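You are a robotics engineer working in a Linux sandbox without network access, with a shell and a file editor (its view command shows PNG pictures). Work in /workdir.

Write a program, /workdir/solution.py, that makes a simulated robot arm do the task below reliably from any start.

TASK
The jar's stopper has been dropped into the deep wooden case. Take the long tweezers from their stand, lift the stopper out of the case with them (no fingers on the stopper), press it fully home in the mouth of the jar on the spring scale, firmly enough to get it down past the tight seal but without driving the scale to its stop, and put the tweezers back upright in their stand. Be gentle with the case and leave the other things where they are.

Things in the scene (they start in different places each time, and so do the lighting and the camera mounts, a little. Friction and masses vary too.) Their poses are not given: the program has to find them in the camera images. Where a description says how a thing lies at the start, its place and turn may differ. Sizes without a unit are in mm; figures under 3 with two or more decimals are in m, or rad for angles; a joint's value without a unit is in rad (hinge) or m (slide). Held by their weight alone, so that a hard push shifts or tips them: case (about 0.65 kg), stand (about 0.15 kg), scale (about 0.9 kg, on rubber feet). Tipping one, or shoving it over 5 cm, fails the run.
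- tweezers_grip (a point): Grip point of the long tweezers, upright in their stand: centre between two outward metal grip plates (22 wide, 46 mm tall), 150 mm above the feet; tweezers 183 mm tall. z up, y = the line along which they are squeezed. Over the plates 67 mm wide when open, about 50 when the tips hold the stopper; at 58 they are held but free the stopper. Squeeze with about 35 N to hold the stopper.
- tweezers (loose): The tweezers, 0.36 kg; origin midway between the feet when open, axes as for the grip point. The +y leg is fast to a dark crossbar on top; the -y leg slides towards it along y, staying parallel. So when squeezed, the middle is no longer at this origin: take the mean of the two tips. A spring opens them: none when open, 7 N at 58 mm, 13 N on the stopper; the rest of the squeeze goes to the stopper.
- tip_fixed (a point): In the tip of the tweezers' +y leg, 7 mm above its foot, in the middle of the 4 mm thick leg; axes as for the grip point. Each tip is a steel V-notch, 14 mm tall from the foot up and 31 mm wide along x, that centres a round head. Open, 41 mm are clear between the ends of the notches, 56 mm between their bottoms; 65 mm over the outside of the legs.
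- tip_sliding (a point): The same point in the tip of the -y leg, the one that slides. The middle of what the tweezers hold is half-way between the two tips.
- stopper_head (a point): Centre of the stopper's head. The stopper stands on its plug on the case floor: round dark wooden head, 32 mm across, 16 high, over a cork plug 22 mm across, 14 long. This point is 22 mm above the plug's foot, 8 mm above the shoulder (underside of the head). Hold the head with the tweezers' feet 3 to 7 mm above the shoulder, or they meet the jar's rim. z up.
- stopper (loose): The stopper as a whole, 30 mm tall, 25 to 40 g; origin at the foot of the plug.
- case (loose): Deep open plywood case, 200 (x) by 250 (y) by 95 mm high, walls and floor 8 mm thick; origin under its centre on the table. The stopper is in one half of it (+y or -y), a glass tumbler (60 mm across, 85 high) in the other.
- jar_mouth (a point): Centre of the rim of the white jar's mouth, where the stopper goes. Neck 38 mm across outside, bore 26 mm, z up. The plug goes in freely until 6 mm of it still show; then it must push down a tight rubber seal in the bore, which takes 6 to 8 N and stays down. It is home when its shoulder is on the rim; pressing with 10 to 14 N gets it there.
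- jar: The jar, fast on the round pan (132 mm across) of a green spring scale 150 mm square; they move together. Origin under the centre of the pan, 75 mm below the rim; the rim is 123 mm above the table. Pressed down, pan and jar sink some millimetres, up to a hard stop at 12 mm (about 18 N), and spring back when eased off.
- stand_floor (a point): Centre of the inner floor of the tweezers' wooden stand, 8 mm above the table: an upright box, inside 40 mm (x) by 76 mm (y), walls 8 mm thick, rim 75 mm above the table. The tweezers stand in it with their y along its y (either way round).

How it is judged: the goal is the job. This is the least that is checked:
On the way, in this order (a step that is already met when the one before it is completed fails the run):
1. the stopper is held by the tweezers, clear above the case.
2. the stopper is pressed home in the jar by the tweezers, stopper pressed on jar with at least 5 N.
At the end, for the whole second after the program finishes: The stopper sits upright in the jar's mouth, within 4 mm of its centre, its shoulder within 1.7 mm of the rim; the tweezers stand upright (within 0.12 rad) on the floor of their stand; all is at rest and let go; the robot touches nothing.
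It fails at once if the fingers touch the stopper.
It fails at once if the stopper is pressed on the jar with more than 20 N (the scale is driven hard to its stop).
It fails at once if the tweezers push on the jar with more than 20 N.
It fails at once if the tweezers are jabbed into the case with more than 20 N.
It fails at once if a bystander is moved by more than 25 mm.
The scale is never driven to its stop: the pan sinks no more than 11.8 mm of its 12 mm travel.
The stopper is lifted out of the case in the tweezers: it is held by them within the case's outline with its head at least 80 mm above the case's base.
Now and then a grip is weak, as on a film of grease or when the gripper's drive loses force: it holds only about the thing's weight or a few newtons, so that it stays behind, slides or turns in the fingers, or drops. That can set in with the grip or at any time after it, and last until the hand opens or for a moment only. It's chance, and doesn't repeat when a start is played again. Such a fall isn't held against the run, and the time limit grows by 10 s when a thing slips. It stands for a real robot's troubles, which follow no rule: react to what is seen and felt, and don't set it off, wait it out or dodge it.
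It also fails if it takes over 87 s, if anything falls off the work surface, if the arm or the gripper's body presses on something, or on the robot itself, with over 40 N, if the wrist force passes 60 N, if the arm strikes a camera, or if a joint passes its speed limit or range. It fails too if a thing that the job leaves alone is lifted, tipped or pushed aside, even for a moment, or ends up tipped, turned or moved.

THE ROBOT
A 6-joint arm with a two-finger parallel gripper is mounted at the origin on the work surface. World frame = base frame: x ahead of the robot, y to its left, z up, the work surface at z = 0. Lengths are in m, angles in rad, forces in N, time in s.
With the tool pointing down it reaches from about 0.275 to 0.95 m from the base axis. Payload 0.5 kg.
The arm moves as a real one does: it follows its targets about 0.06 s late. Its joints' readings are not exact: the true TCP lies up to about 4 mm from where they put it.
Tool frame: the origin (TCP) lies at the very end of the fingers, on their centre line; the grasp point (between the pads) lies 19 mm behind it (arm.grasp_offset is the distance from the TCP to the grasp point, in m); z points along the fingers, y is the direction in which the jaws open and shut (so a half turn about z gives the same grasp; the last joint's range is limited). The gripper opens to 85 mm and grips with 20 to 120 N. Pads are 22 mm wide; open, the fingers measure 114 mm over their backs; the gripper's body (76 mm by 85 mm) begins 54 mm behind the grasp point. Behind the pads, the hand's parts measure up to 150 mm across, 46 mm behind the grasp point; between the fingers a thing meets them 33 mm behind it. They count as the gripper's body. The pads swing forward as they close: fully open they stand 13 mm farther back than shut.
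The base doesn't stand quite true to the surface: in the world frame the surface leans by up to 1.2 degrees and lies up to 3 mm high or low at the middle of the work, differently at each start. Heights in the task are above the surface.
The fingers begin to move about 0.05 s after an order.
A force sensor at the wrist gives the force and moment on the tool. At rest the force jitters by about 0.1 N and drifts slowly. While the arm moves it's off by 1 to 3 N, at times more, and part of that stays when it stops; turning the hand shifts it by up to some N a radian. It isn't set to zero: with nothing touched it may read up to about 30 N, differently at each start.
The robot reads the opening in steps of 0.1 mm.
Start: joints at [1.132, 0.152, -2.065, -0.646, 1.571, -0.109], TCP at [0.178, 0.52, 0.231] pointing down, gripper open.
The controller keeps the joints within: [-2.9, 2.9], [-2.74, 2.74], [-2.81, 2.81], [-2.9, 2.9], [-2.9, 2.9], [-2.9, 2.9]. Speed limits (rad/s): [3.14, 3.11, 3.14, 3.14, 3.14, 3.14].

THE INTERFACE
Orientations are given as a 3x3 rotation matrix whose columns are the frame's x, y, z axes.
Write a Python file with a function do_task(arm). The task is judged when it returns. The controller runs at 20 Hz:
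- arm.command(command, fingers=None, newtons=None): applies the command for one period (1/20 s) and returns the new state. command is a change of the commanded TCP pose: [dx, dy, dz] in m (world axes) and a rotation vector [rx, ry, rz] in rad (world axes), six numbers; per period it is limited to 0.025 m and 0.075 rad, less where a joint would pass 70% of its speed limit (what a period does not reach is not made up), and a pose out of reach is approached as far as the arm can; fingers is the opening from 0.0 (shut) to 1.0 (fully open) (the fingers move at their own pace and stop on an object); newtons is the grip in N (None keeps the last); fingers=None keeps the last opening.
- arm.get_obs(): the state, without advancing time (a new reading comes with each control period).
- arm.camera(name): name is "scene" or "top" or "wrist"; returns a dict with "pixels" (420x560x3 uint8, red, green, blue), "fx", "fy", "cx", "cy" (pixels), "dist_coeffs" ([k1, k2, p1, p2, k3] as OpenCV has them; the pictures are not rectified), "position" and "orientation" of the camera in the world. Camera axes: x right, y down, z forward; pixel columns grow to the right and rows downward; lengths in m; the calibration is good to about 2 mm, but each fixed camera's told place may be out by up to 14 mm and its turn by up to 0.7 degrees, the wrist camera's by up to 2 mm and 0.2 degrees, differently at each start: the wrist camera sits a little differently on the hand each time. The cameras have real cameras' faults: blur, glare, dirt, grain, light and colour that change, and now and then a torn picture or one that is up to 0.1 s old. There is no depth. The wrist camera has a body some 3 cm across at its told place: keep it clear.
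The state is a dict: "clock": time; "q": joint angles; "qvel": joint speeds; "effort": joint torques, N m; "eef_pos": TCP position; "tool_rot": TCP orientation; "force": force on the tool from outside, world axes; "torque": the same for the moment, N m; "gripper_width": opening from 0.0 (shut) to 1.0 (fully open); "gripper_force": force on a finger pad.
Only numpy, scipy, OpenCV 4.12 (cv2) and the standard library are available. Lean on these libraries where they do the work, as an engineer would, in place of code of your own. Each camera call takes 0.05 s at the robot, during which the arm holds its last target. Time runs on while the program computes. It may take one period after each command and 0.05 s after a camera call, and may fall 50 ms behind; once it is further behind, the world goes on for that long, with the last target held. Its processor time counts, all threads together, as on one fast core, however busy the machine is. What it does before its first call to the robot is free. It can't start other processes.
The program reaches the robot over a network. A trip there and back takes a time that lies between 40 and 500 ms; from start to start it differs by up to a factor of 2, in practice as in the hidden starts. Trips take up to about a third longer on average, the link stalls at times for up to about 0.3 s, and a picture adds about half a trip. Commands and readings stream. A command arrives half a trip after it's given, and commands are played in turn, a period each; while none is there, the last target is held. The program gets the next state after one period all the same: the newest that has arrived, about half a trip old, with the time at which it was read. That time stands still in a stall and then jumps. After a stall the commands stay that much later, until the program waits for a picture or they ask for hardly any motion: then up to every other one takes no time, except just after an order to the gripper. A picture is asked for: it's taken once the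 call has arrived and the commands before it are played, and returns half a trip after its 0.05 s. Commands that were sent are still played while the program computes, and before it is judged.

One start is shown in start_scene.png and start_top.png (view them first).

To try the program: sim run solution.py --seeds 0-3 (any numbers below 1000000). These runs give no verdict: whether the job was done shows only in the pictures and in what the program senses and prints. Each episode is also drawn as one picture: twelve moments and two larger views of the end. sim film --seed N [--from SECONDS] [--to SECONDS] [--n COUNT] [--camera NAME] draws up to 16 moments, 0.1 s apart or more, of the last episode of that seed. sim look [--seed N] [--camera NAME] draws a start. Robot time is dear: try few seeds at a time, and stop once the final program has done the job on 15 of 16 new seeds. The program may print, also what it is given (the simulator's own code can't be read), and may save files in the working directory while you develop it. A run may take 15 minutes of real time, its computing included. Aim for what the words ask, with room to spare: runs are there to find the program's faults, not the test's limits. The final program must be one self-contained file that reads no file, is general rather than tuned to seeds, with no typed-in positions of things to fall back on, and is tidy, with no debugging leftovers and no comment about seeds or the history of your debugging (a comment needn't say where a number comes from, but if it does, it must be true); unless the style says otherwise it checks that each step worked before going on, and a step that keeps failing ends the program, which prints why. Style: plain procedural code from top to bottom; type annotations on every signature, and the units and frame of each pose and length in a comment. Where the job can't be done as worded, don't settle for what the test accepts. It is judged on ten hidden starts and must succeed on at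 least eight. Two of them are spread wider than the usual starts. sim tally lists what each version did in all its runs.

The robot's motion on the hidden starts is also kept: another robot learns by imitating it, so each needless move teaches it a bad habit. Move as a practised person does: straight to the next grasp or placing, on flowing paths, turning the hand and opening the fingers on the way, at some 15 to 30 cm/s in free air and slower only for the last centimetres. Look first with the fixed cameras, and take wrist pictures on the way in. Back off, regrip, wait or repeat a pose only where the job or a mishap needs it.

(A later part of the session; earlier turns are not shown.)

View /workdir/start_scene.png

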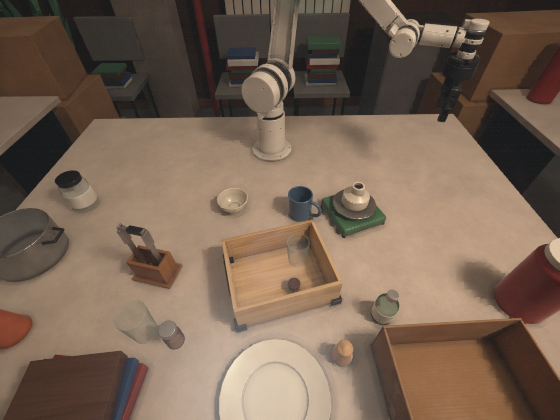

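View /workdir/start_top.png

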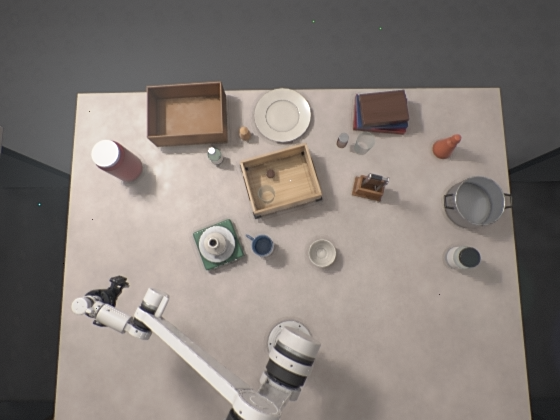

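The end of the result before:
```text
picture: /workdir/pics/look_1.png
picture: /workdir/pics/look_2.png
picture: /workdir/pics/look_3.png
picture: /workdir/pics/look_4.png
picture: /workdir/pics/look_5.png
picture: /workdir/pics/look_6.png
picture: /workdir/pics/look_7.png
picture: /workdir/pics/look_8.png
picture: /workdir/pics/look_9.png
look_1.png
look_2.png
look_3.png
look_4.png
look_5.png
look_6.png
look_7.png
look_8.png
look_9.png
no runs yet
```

```bash
cd /workdir; python3 -c "
import cv2,numpy as np
ims=[cv2.imread(f'pics/look_{i}.png') for i in range(1,10)]
print([i.shape for i in ims])
cv2.imwrite('m.png',np.vstack([np.hstack(ims[i*3:i*3+3]) for i in range(3)]))"
```

View /workdir/m.png

```text
[(420, 560, 3), (420, 560, 3), (420, 560, 3), (420, 560, 3), (420, 560, 3), (420, 560, 3), (420, 560, 3), (420, 560, 3), (420, 560, 3)]
```

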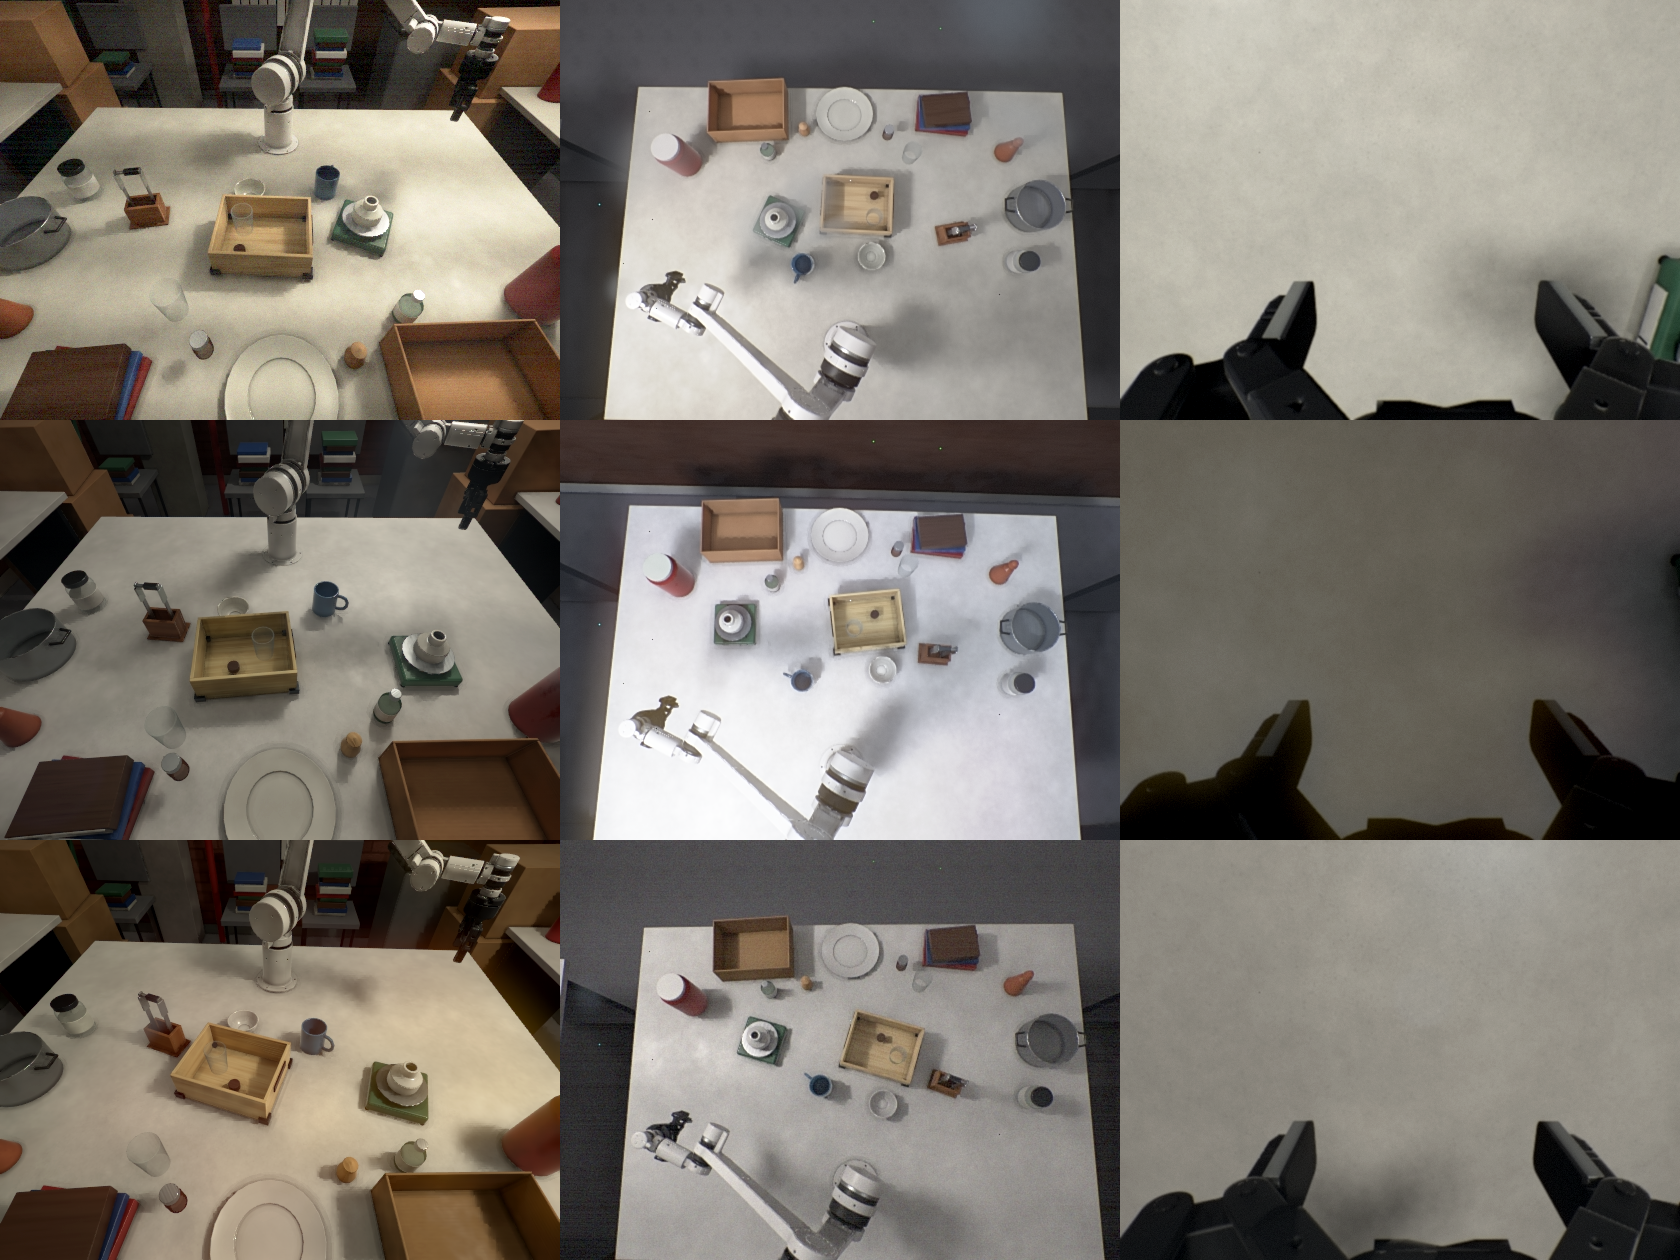

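```bash
mkdir -p /workdir/dev/data; cd /workdir; cat > dev/probe0.py <<'E'
import numpy as np, pickle, time, os
def do_task(arm):
    np.set_printoptions(precision=4,suppress=True)
    o=arm.get_obs(); print(o)
    d={'obs':o}
    for n in ['scene','top','wrist']:
        c=arm.camera(n); d[n]=c
        print(n,{k:v for k,v in c.items() if k!='pixels'}, arm.get_obs()['clock'])
    d['scene2']=arm.camera('scene'); d['top2']=arm.camera('top')
    k=len([f for f in os.listdir('/workdir/dev/data') if f.startswith('p0_')])
    pickle.dump(d,open('/workdir/dev/data/p0_%d.pkl'%int(time.time()*1000),'wb'))
    print([a for a in dir(arm) if not a.startswith('_')], arm.grasp_offset)
E
time sim run dev/probe0.py --seeds 0-1; ls dev/data
```

```text
seed 0: ran (1.91 s)
  peaks (forces smoothed over 0.04 s; joint_speed as a share of its limit): {'wrist_N': 0.08, 'joint_speed': 0.0}
  printed:
    {'clock': 0.0, 'q': array([ 1.1318,  0.1522, -2.0659, -0.6454,  1.5708, -0.1092]), 'qvel': array([ 0.0007, -0.0005, -0.0018, -0.0008, -0.0011,  0.0001]), 'effort': array([ -0.0196, -13.1449,  12.4599,  -2.0446,  -0.0038,   0.0079]), 'eef_pos': array([0.1779, 0.5199, 0.2306]), 'tool_rot': array([[ 0.3238,  0.9461, -0.0008],
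           [ 0.9461, -0.3238, -0.0017],
           [-0.0018, -0.0002, -1.    ]]), 'force': array([  5.8118,  11.3051, -18.9447]), 'torque': array([ 0.2826, -0.3532, -0.1232]), 'gripper_force': 0.0, 'gripper_width': 1.000327868852459}
    scene {'fx': 287.7, 'fy': 287.7, 'cx': 279.5, 'cy': 209.5, 'dist_coeffs': array([-0.0076,  0.0103,  0.    ,  0.    ,  0.    ]), 'position': array([ 0.9734, -0.0005,  0.6787]), 'orientation': array([[-0.0076,  0.7346, -0.6785],
           [ 0.9997,  0.021 ,  0.0116],
           [ 0.0228, -0.6782, -0.7345]])} 0.1
    top {'fx': 381.2375, 'fy': 380.76500000000004, 'cx': 283.7525, 'cy': 210.59375, 'dist_coeffs': array([-0.0547,  0.0589, -0.0007,  0.0007, -0.0194]), 'position': array([ 0.2723, -0.0022,  1.4211]), 'orientation': array([[ 0.0053, -0.9889,  0.1483],
           [-0.9999, -0.0036,  0.0118],
           [-0.0112, -0.1484, -0.9889]])} 0.2167
    wrist {'fx': 378.34999999999997, 'fy': 378.175, 'cx': 280.375, 'cy': 209.85, 'dist_coeffs': array([-0.028 ,  0.0185,  0.    ,  0.    ,  0.    ]), 'position': array([0.1936, 0.5951, 0.3721]), 'orientation': array([[ 0.9464, -0.3079, -0.0974],
           [-0.3229, -0.9027, -0.2844],
           [-0.0003,  0.3006, -0.9538]])} 0.3583
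    ['Unreachable', 'camera', 'command', 'get_obs', 'grasp_offset'] 0.0187
seed 1: ran (1.88 s)
  peaks (forces smoothed over 0.04 s; joint_speed as a share of its limit): {'wrist_N': 0.09, 'joint_speed': 0.0}
  printed:
    {'clock': 0.0, 'q': array([ 1.1318,  0.1521, -2.0659, -0.6454,  1.5708, -0.1092]), 'qvel': array([-0.0002,  0.0003, -0.0016,  0.    ,  0.0015,  0.0013]), 'effort': array([ -0.2062, -16.374 ,  12.6176,  -2.0562,   0.0099,   0.0183]), 'eef_pos': array([0.1779, 0.5199, 0.2306]), 'tool_rot': array([[ 0.3238,  0.9461, -0.0008],
           [ 0.9461, -0.3238, -0.0017],
           [-0.0019, -0.0002, -1.    ]]), 'force': array([  1.7208, -10.6814,  -4.8826]), 'torque': array([-0.1138,  0.0438, -0.1239]), 'gripper_force': 0.0, 'gripper_width': 1.000327868852459}
    scene {'fx': 287.7, 'fy': 287.7, 'cx': 279.5, 'cy': 209.5, 'dist_coeffs': array([-0.0076,  0.0103,  0.    ,  0.    ,  0.    ]), 'position': array([0.9718, 0.0309, 0.6607]), 'orientation': array([[-0.0366,  0.7589, -0.6501],
           [ 0.9993,  0.0214, -0.0312],
           [-0.0098, -0.6508, -0.7592]])} 0.0917
    top {'fx': 381.2375, 'fy': 380.76500000000004, 'cx': 283.7525, 'cy': 210.59375, 'dist_coeffs': array([-0.0547,  0.0589, -0.0007,  0.0007, -0.0194]), 'position': array([0.2844, 0.0389, 1.3971]), 'orientation': array([[ 0.0148, -0.9904,  0.1375],
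           [-0.9997, -0.0172, -0.0163],
           [ 0.0185, -0.1372, -0.9904]])} 0.2083
    wrist {'fx': 378.34999999999997, 'fy': 378.175, 'cx': 280.375, 'cy': 209.85, 'dist_coeffs': array([-0.028 ,  0.0185,  0.    ,  0.    ,  0.    ]), 'position': array([0.1936, 0.5951, 0.3721]), 'orientation': array([[ 0.9464, -0.3078, -0.0974],
           [-0.3229, -0.9027, -0.2844],
           [-0.0003,  0.3006, -0.9538]])} 0.3333
    ['Unreachable', 'camera', 'command', 'get_obs', 'grasp_offset'] 0.0187
2 run
p0_1799218049915.pkl
p0_1799218050096.pkl

real	0m7.457s
user	0m0.036s
sys	0m0.014s
```

```bash
cd /workdir; for s in 3 4 5 6 7 8 9 10 11 12 13 14; do for c in scene top; do sim look --seed $s --camera $c >/dev/null; done; done; python3 -c "
import cv2,numpy as np
sc=[cv2.imread(f'pics/look_{i}.png')[120:340,60:500] for i in range(10,34,2)]
tp=[cv2.resize(cv2.imread(f'pics/look_{i}.png')[120:290,120:460],None,fx=1.5,fy=1.5,interpolation=cv2.INTER_CUBIC) for i in range(11,34,2)]
cv2.imwrite('m.png',np.vstack([np.hstack(sc[i*3:i*3+3]) for i in range(4)]))
cv2.imwrite('m2.png',np.vstack([np.hstack(tp[i*3:i*3+3]) for i in range(4)]))"
```

View /workdir/m.png

View /workdir/m2.png

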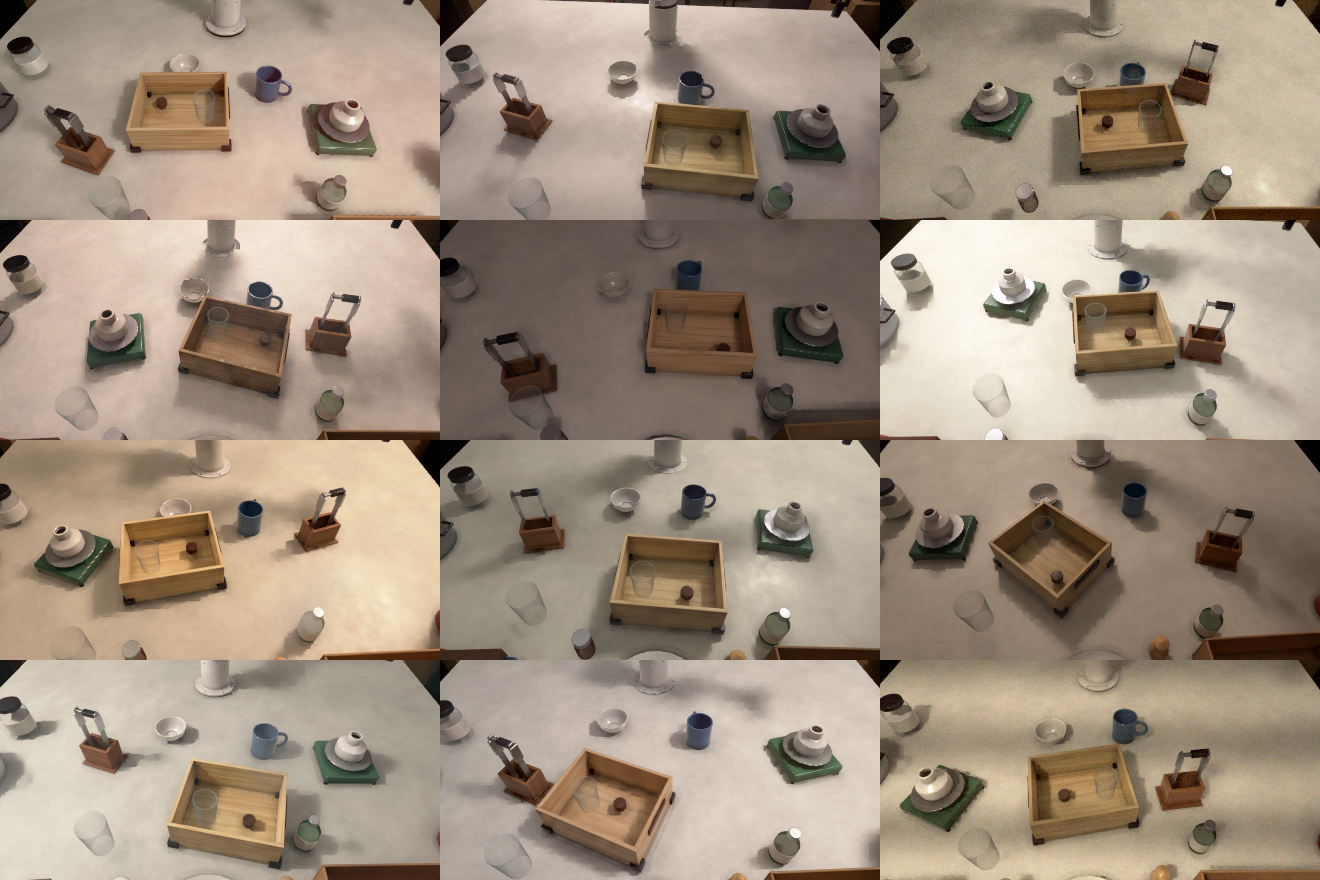

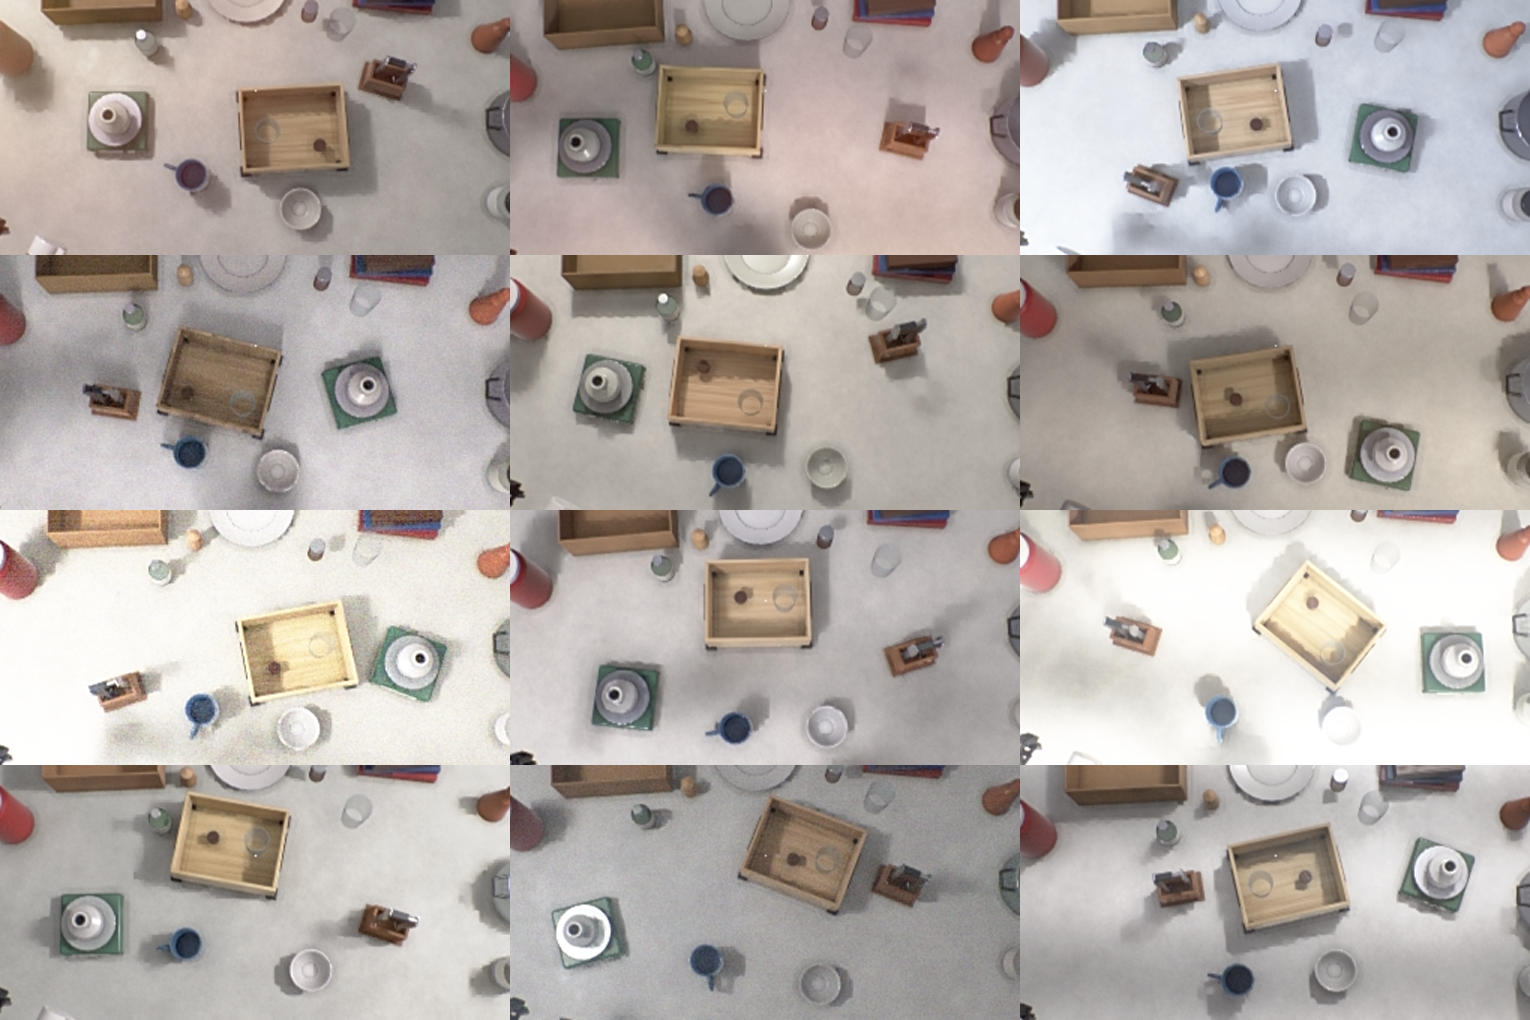

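```bash
cd /workdir; cat > dev/lib.py <<'E'
import numpy as np, cv2, pickle, glob
np.set_printoptions(precision=4,suppress=True,linewidth=150)
def K(c): return np.array([[c['fx'],0,c['cx']],[0,c['fy'],c['cy']],[0,0,1]])
def ray(c,uv):
    n=cv2.undistortPoints(np.array(uv,float).reshape(-1,1,2),K(c),c['dist_coeffs']).reshape(-1,2)
    return np.c_[n,np.ones(len(n))]@c['orientation'].T
def onz(c,uv,z):
    d=ray(c,uv); return c['position']+d*((z-c['position'][2])/d[:,2])[:,None]
def proj(c,P):
    P=(np.array(P,float).reshape(-1,3)-c['position'])@c['orientation']
    return cv2.projectPoints(P,np.zeros(3),np.zeros(3),K(c),c['dist_coeffs'])[0].reshape(-1,2)
def bgr(c): return np.ascontiguousarray(c['pixels'][:,:,::-1])
def tile(ims,n):
    ims=list(ims)
    while len(ims)%n: ims.append(np.zeros_like(ims[0]))
    return np.vstack([np.hstack(ims[i:i+n]) for i in range(0,len(ims),n)])
E
python3 -c "
import sys; sys.path.insert(0,'dev')
from lib import *
d=pickle.load(open(sorted(glob.glob('dev/data/p0_*'))[0],'rb'))
t=d['top'];s=d['scene']
print(onz(t,[(403,230)],.18),onz(s,[(131,171)],.18))
print(onz(t,[(314,195)],.035),onz(s,[(240,247)],.035))
print(onz(t,[(214,217)],.123),onz(s,[(373,201)],.123))
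cv2.imwrite('m.png',np.hstack([cv2.resize(bgr(t)[190:270,360:440],None,fx=8,fy=8,interpolation=cv2.INTER_CUBIC),cv2.resize(bgr(s)[160:240,100:180],None,fx=8,fy=8,interpolation=cv2.INTER_CUBIC)]))
"
```

View /workdir/m.png

```text
[[ 0.3955 -0.3776  0.18  ]] [[ 0.3853 -0.3869  0.18  ]]
[[ 0.539  -0.0971  0.035 ]] [[ 0.5202 -0.0963  0.035 ]]
[[0.4437 0.2539 0.123 ]] [[0.4212 0.2636 0.123 ]]
```

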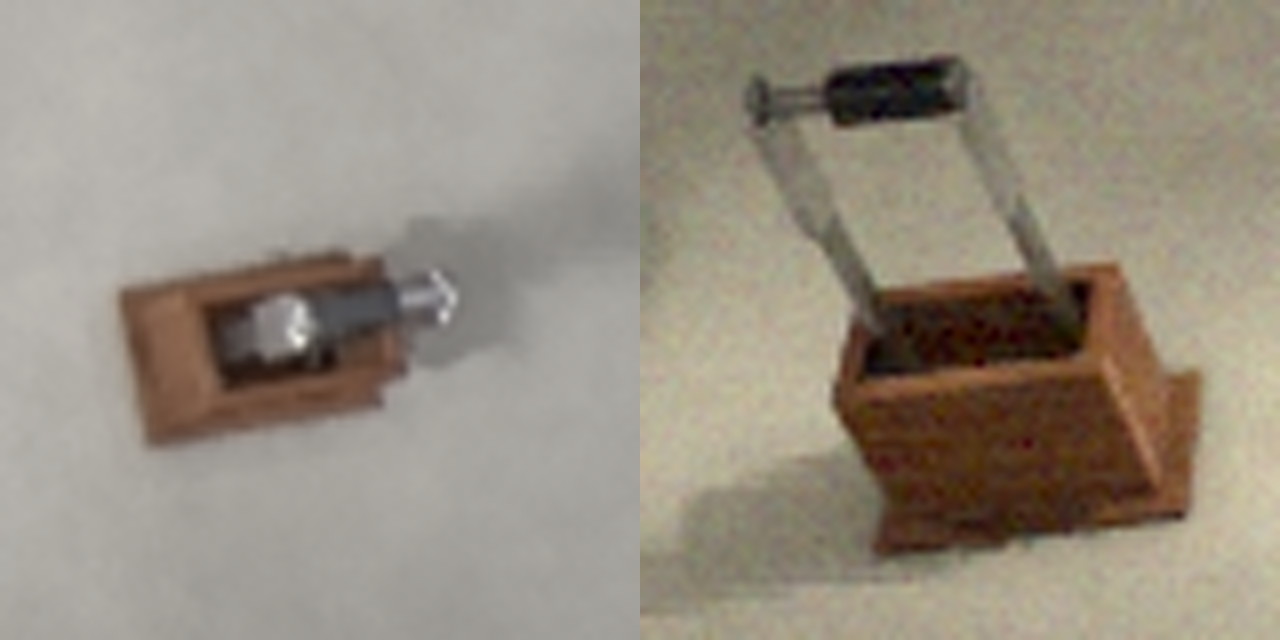

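```bash
cd /workdir; cat > dev/probe1.py <<'E'
import numpy as np, pickle, time, os
from scipy.spatial.transform import Rotation as Ro
def down(yaw,tilt=0):
    c,s=np.cos(yaw),np.sin(yaw)
    return np.array([[c,s,0],[s,-c,0],[0,0,-1.]])@Ro.from_rotvec([0,tilt,0]).as_matrix()
def do_task(arm):
    np.set_printoptions(precision=4,suppress=True)
    o=arm.get_obs(); S={'p':o['eef_pos'].copy(),'R':o['tool_rot'].copy()}; log=[]; pics=[]
    def move(p,R,v=.25,f=None):
        p=np.array(p,float);p0,R0=S['p'].copy(),S['R'].copy(); rv=Ro.from_matrix(R@R0.T).as_rotvec()
        n=int(max(np.linalg.norm(p-p0)/v,np.linalg.norm(rv)/.7,.5)*20)+1; a=0
        for i in range(1,n+5):
            t=min(i/n,1); b=t*t*(3-2*t)
            o=arm.command(np.r_[(p-p0)*(b-a),rv*(b-a)],f); a=b; log.append((p0+(p-p0)*b,o))
        S['p'],S['R']=p,R
    def pic(tag):
        c=arm.camera('wrist'); o=arm.get_obs(); pics.append((tag,c,o)); print(tag,o['clock'],o['eef_pos']-S['p'],o['force'])
    pics.append(('top',arm.camera('top'),o));pics.append(('scene',arm.camera('scene'),o))
    move([.43,.26,.30],down(.3)); pic('jar')
    move([.41,.26,.18],down(.0)); pic('jar2')
    move([.53,-.097,.25],down(0)); pic('case')
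    move([.51,-.097,.13],down(0)); pic('case2')
    move([.45,-.2,.28],down(0));pic('mid')
    move([.39,-.38,.28],down(.17)); pic('tw')
    move([.39,-.38,.22],down(.17)); pic('tw2')
    move([.36,-.385,.22],down(.17)); pic('tw3')
    move([.46,-.368,.22],down(.17,-.5)); pic('tw4')
    move([.39,-.38,.23],down(.17-1.2)); pic('tw5')
    pickle.dump((pics,log),open('/workdir/dev/data/p1.pkl','wb'))
E
time sim run dev/probe1.py --seeds 0; python3 -c "
import sys; sys.path.insert(0,'dev')
from lib import *
p,l=pickle.load(open('dev/data/p1.pkl','rb'))
cv2.imwrite('m.png',tile([bgr(c) for t,c,o in p[2:]],3))"
```

View /workdir/m.png

```text
seed 0: ran (14.17 s)
  peaks (forces smoothed over 0.04 s; joint_speed as a share of its limit): {'wrist_N': 2.13, 'joint_speed': 0.34}
  printed:
    jar 2.0333 [-0.     -0.0002  0.0007] [  6.337   11.3377 -19.0841]
    jar2 2.8917 [0.0013 0.0002 0.    ] [  6.1761  10.5571 -18.9398]
    case 4.7583 [-0.0003  0.0008  0.0009] [  6.0965  10.9543 -19.0557]
    case2 5.6333 [0.0012 0.0004 0.0003] [  5.93    11.1427 -18.9131]
    mid 6.75 [-0.0011  0.0003  0.0011] [  6.2846  11.0439 -18.825 ]
    tw 7.8583 [ 0.0003  0.0002 -0.    ] [  6.2884  11.1312 -18.9896]
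    tw2 8.7333 [0.0004 0.0001 0.0008] [  6.3444  11.0238 -18.8958]
    tw3 9.625 [-0.0002  0.0004  0.0009] [  6.399   11.1581 -18.9125]
    tw4 10.6917 [-0.0005 -0.0001 -0.0001] [  6.1469  11.0486 -18.9787]
    tw5 12.85 [0.0006 0.0006 0.0011] [  6.0555  10.5412 -18.8912]
seed 0 drawn, picture: /workdir/pics/film_3_0.png
1 run

real	0m26.186s
user	0m0.031s
sys	0m0.004s
```

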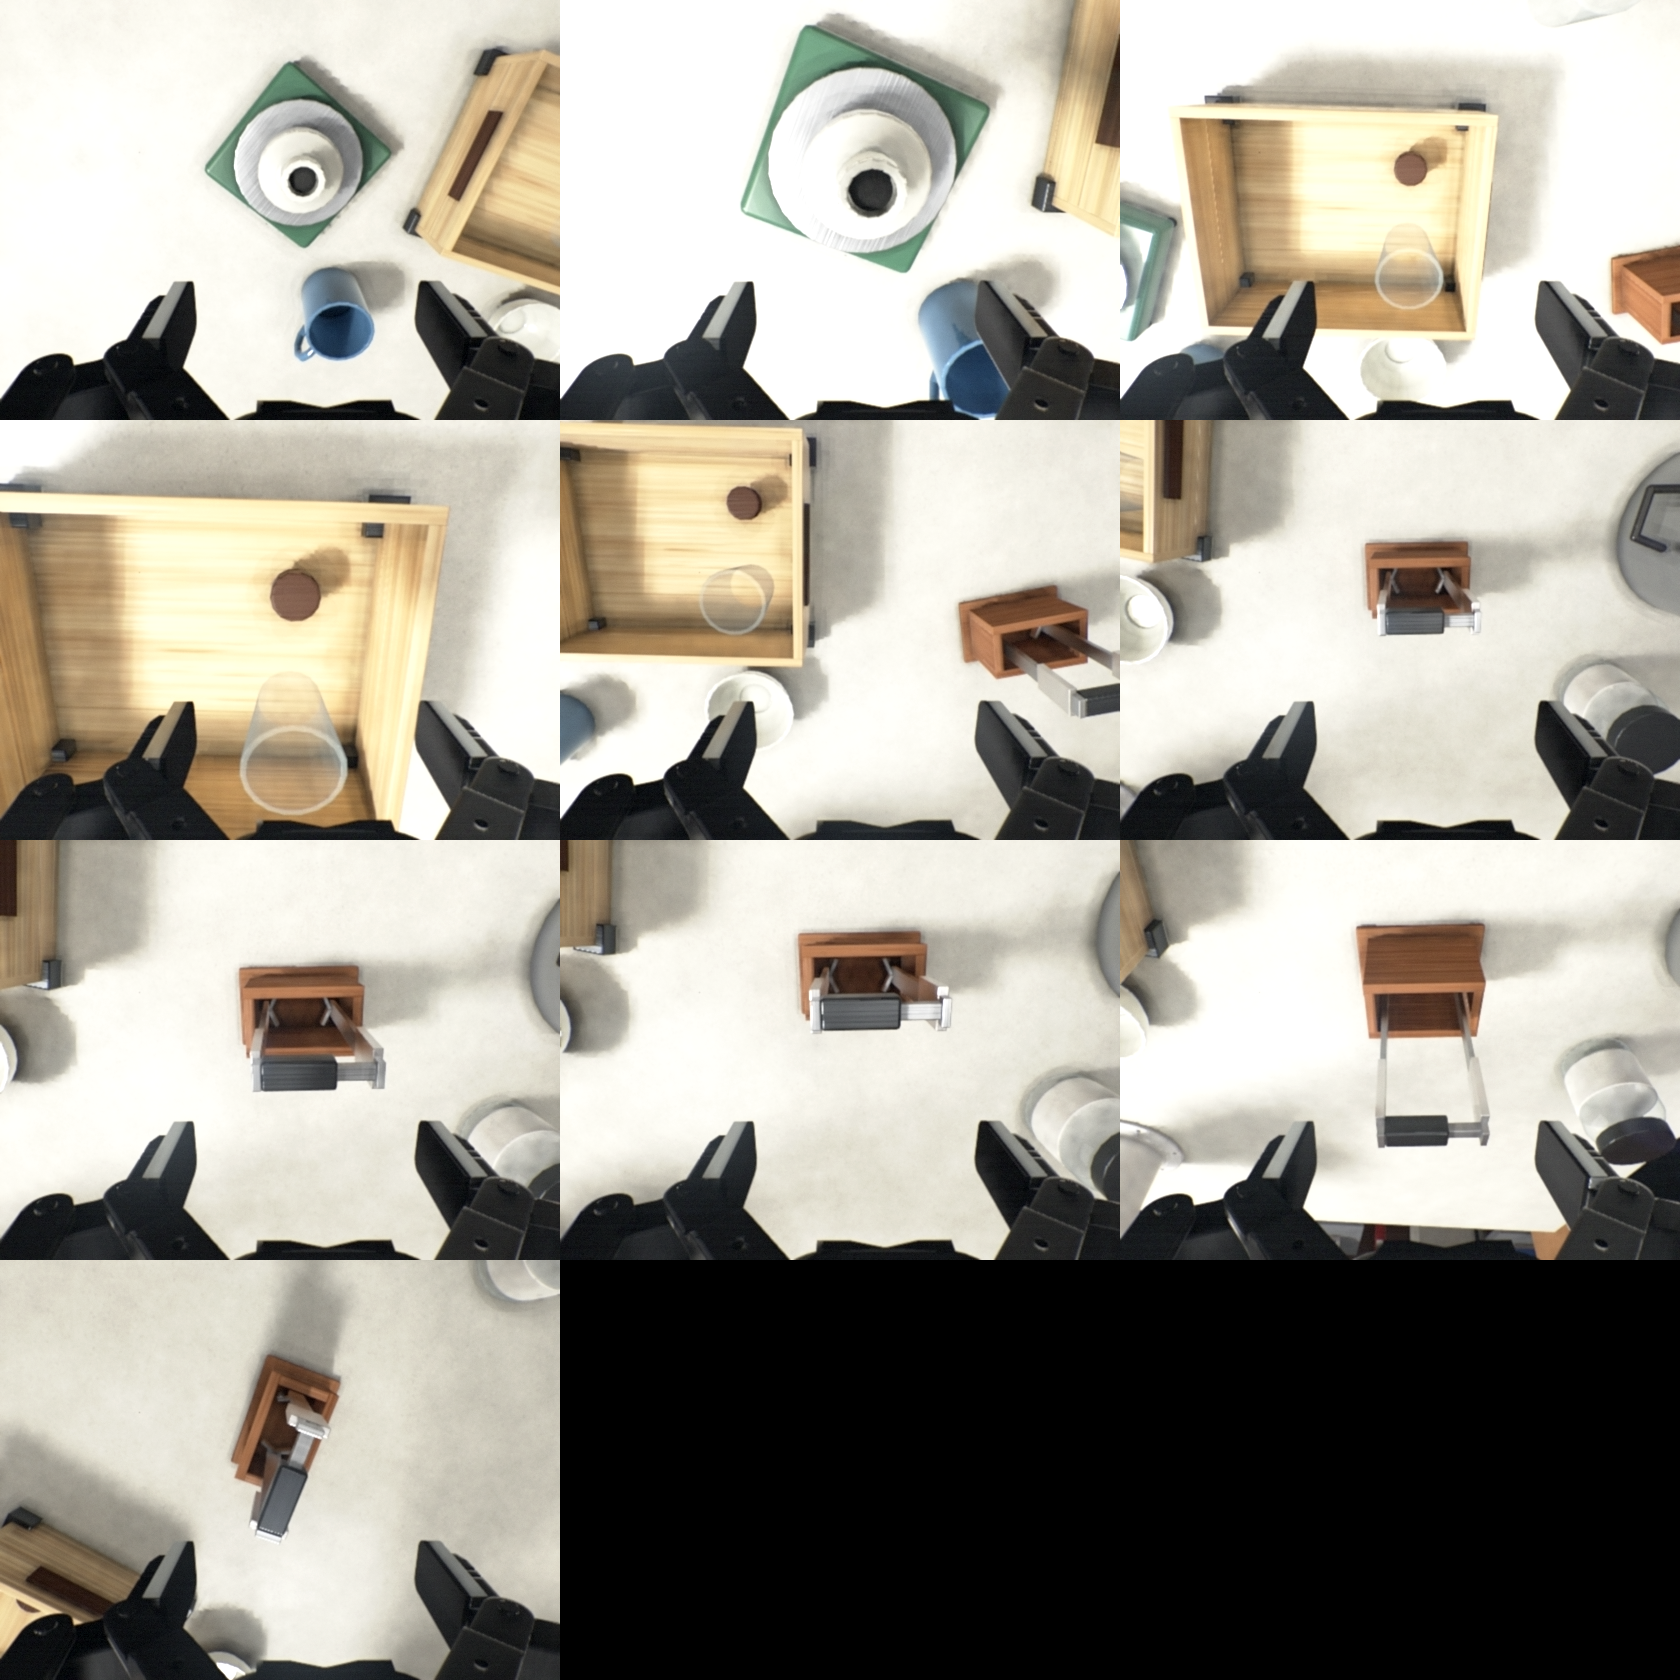

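```bash
cd /workdir; python3 -c "
import sys; sys.path.insert(0,'dev')
from lib import *
p,l=pickle.load(open('dev/data/p1.pkl','rb'))
D={t:c for t,c,o in p}
def z(c,x,y,w,h,f=5):
    im=cv2.resize(bgr(c)[y:y+h,x:x+w],None,fx=f,fy=f,interpolation=cv2.INTER_CUBIC)
    for u in range(x,x+w,20): cv2.putText(im,str(u),((u-x)*f,12),0,.4,(255,0,0)); cv2.line(im,((u-x)*f+2,0),((u-x)*f+2,20),(255,0,0))
    for v in range(y,y+h,20): cv2.putText(im,str(v),(0,(v-y)*f),0,.4,(255,0,0)); cv2.line(im,(0,(v-y)*f+2),(20,(v-y)*f+2),(255,0,0))
    return im
cv2.imwrite('m.png',tile([z(D['tw2'],220,110,180,160),z(D['tw3'],220,60,180,160),z(D['tw4'],220,70,180,160),z(D['tw4'],220,160,180,160)],2))
cv2.imwrite('m2.png',tile([z(D['jar2'],200,60,200,200,4),z(D['case2'],220,100,200,200,4)],2))
"
```

View /workdir/m.png

View /workdir/m2.png

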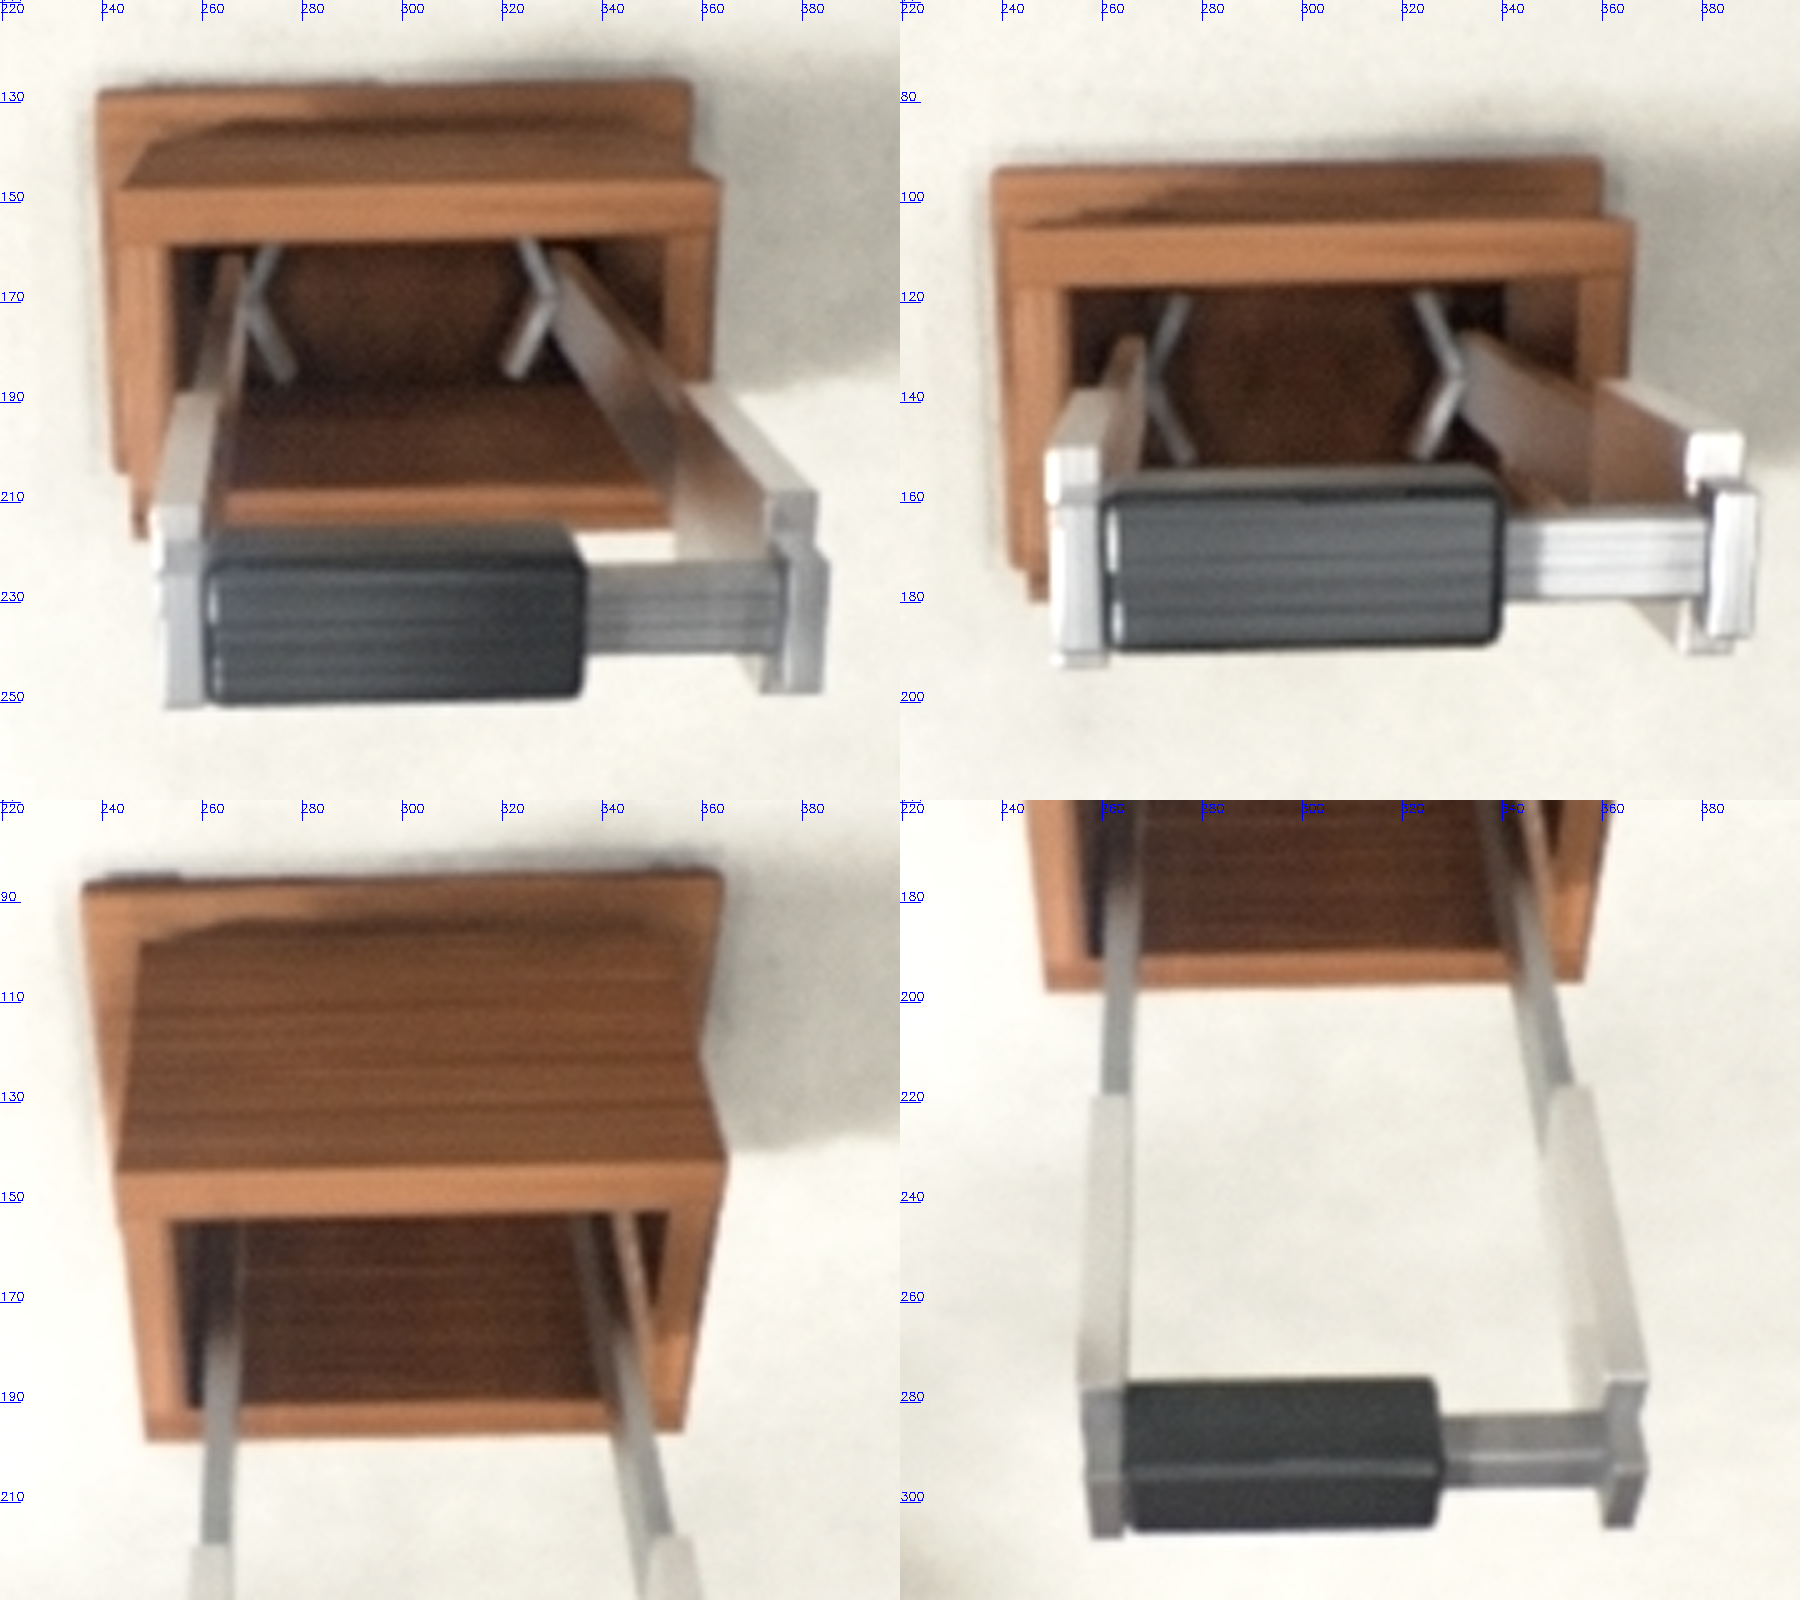

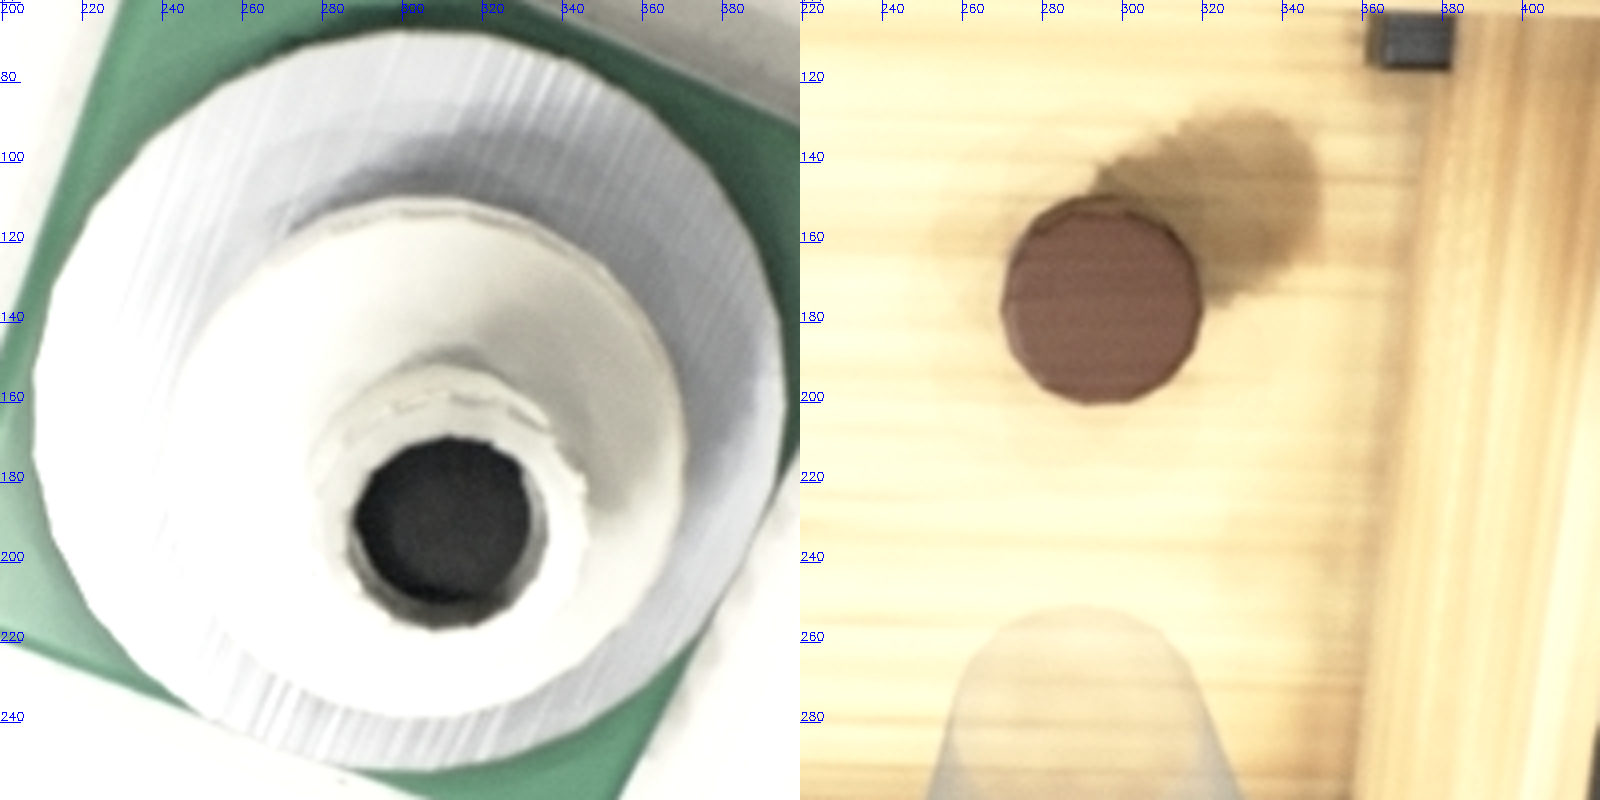

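```bash
cd /workdir; cat > dev/t1.py <<'E'
from lib import *
p,l=pickle.load(open('data/p1.pkl','rb'))
D={t:c for t,c,o in p}
def tri(obs):
    A=np.zeros((3,3));b=np.zeros(3)
    for n,uv in obs:
        c=D[n];d=ray(c,[uv])[0];d/=np.linalg.norm(d);M=np.eye(3)-np.outer(d,d);A+=M;b+=M@c['position']
    P=np.linalg.solve(A,b);return P,[np.round(proj(D[n],P)[0]-uv,1) for n,uv in obs]
a=lambda X,Y:('tw2',(220+(X-2)/5,110+(Y-2)/5))
b=lambda X,Y:('tw3',(220+(X-902)/5,60+(Y-2)/5))
c=lambda X,Y:('tw4',(220+(X-2)/5,70+(Y-802)/5))
d=lambda X,Y:('tw4',(220+(X-902)/5,160+(Y-802)/5))
F={'rimFL':[a(122,190),b(1012,232),c(117,1172)],'rimFR':[a(720,180),b(1633,220),c(728,1160)],'rimNL':[a(135,540),b(1030,602),c(147,1442)],
'baseFL':[a(97,92),b(992,170),c(83,886)],'baseFR':[a(692,82),b(1603,157),c(724,874)],
'barNL':[a(208,707),b(1110,653),d(1128,1532)],'barNR':[a(583,697),b(1502,643),d(1438,1526)],'barFL':[a(208,570),b(1108,498),d(1128,1468)],'barFR':[a(585,562),b(1502,490),d(1442,1463)],'barFRb':[a(575,525),b(1487,466),d(1437,1377)],
'plateL_topout':[a(157,507),b(1047,448),d(1080,1388)],'plateR_topout':[a(816,492),b(1744,432),d(1647,1380)],'plateL_bot':[a(177,395),b(1065,392),d(1091,1096)],'plateR_bot':[a(735,383),b(1645,380),d(1590,1085)],
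'capL':[a(165,708),b(1057,655),d(1091,1538)],'capR':[a(822,692),b(1753,637),d(1635,1526)],'rodN':[a(590,656),b(1505,603),d(1445,1488)],'rodF':[a(590,598),b(1505,522),d(1445,1457)],
'tipLN':[a(288,380),b(1188,459)],'tipRN':[a(515,377),b(1422,455)]}
P={k:tri(v) for k,v in F.items()}
ey=P['rimFL'][0]-P['rimFR'][0];print(ey,np.linalg.norm(ey));ey[2]=0;ey/=np.linalg.norm(ey);ex=np.array([ey[1],-ey[0],0]);R=np.c_[ex,ey,[0,0,1]]
o=(P['rimFR'][0]+P['rimNL'][0])/2;o[2]=0;print(o,np.arctan2(ex[1],ex[0]))
for k,(q,r) in P.items(): print(k,np.round((q-o)@R*1000,1),r)
for t,cc,ob in p[2:]:
    print(t,(cc['position']-ob['eef_pos'])@ob['tool_rot'])
print(ob['tool_rot'].T@cc['orientation'])
print(tri([('case2',(295,177)),('case',(290,170)),('mid',(183,82))]))
print(tri([('jar2',(312,193)),('jar',(302,180))]))
E
cd dev; python3 t1.py
```

```text
[-0.0171  0.0896  0.0009] 0.09121721690820045
[ 0.4003 -0.3869  0.    ] 0.1884623456292633
rimFL [27.7 45.6 75.3] [array([-0.7,  0.3]), array([ 0.7, -0.3]), array([-0.1, -0.1])]
rimFR [ 27.7 -45.6  74.4] [array([0. , 0.1]), array([ 0.6, -0.1]), array([-0.6, -0.1])]
rimNL [-27.7  45.6  76.3] [array([-0.1,  0.2]), array([ 0.4, -0.2]), array([-0.3, -0. ])]
baseFL [36.3 56.1  3.5] [array([-0. ,  0.1]), array([ 0.3, -0. ]), array([-0.3, -0. ])]
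baseFR [ 36.5 -55.    3.2] [array([ 0.1, -0.2]), array([0.2, 0.2]), array([-0.3,  0. ])]
barNL [ -6.8  27.4 191.6] [array([0.4, 0.3]), array([ 0.1, -0.2]), array([-0.3, -0. ])]
barNR [ -6.6  -9.5 191.2] [array([0.5, 0.3]), array([ 0.7, -0.3]), array([-1. , -0.2])]
barFL [  7.6  26.9 191.6] [array([ 0.4, -0. ]), array([0.5, 0. ]), array([-0.7,  0. ])]
barFR [  7.6  -9.1 191.3] [array([ 0.2, -0. ]), array([ 0.8, -0. ]), array([-0.7, -0.1])]
barFRb [  7.9  -9.5 179.8] [array([-0.2, -0.5]), array([1. , 0.4]), array([-0.6,  0. ])]
plateL_topout [ 11.1  32.6 183. ] [array([-0.3,  0.3]), array([ 1.3, -0.2]), array([-0.8, -0. ])]
plateR_topout [ 11.5 -33.2 182.8] [array([0.3, 0.3]), array([ 0.8, -0.3]), array([-0.9, -0.2])]
plateL_bot [ 11.1  33.7 136.6] [array([-0.4,  0.1]), array([ 1.8, -0.1]), array([-1.2,  0. ])]
plateR_bot [ 11.2 -34.3 135.9] [array([-1.5,  0.1]), array([ 0.6, -0.1]), array([0.9, 0.1])]
capL [ -6.6  31.9 192.4] [array([-0.3,  0.5]), array([ 0.9, -0.5]), array([-0.5, -0.1])]
capR [ -6.4 -32.9 191.5] [array([0.6, 0.3]), array([ 0.9, -0.3]), array([-1.2, -0.3])]
rodN [ -3.6 -10.4 187.8] [array([0.2, 0.2]), array([ 1.1, -0.2]), array([-1. , -0.1])]
rodF [  3.5 -10.  188.2] [array([-0.1, -1.4]), array([0.9, 1.2]), array([-0.7,  0.2])]
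tipLN [-13.1  21.4  29.4] [array([-0.2, -0. ]), array([0.2, 0. ])]
tipRN [-13.  -19.6  30.8] [array([-0.1, -0. ]), array([0.1, 0. ])]
jar [ 0.0758 -0.0095 -0.142 ]
jar2 [ 0.0762 -0.0092 -0.1406]
case [ 0.0759 -0.0095 -0.1416]
case2 [ 0.0759 -0.0096 -0.1402]
mid [ 0.0758 -0.0096 -0.1421]
tw [ 0.0759 -0.0095 -0.1416]
tw2 [ 0.0759 -0.0095 -0.1415]
tw3 [ 0.0759 -0.0095 -0.1416]
tw4 [ 0.076  -0.0095 -0.1417]
tw5 [ 0.0759 -0.0097 -0.1415]
[[ 0.0013 -0.9543 -0.2989]
 [ 1.      0.0012  0.0003]
 [ 0.     -0.2989  0.9543]]
(array([ 0.5351, -0.0961,  0.0379]), [array([0.2, 0.4]), array([-0.1, -0.3]), array([-0.1,  0.1])])
(array([0.4384, 0.2535, 0.1363]), [array([-0.5, -0.3]), array([0.2, 0.2])])
```

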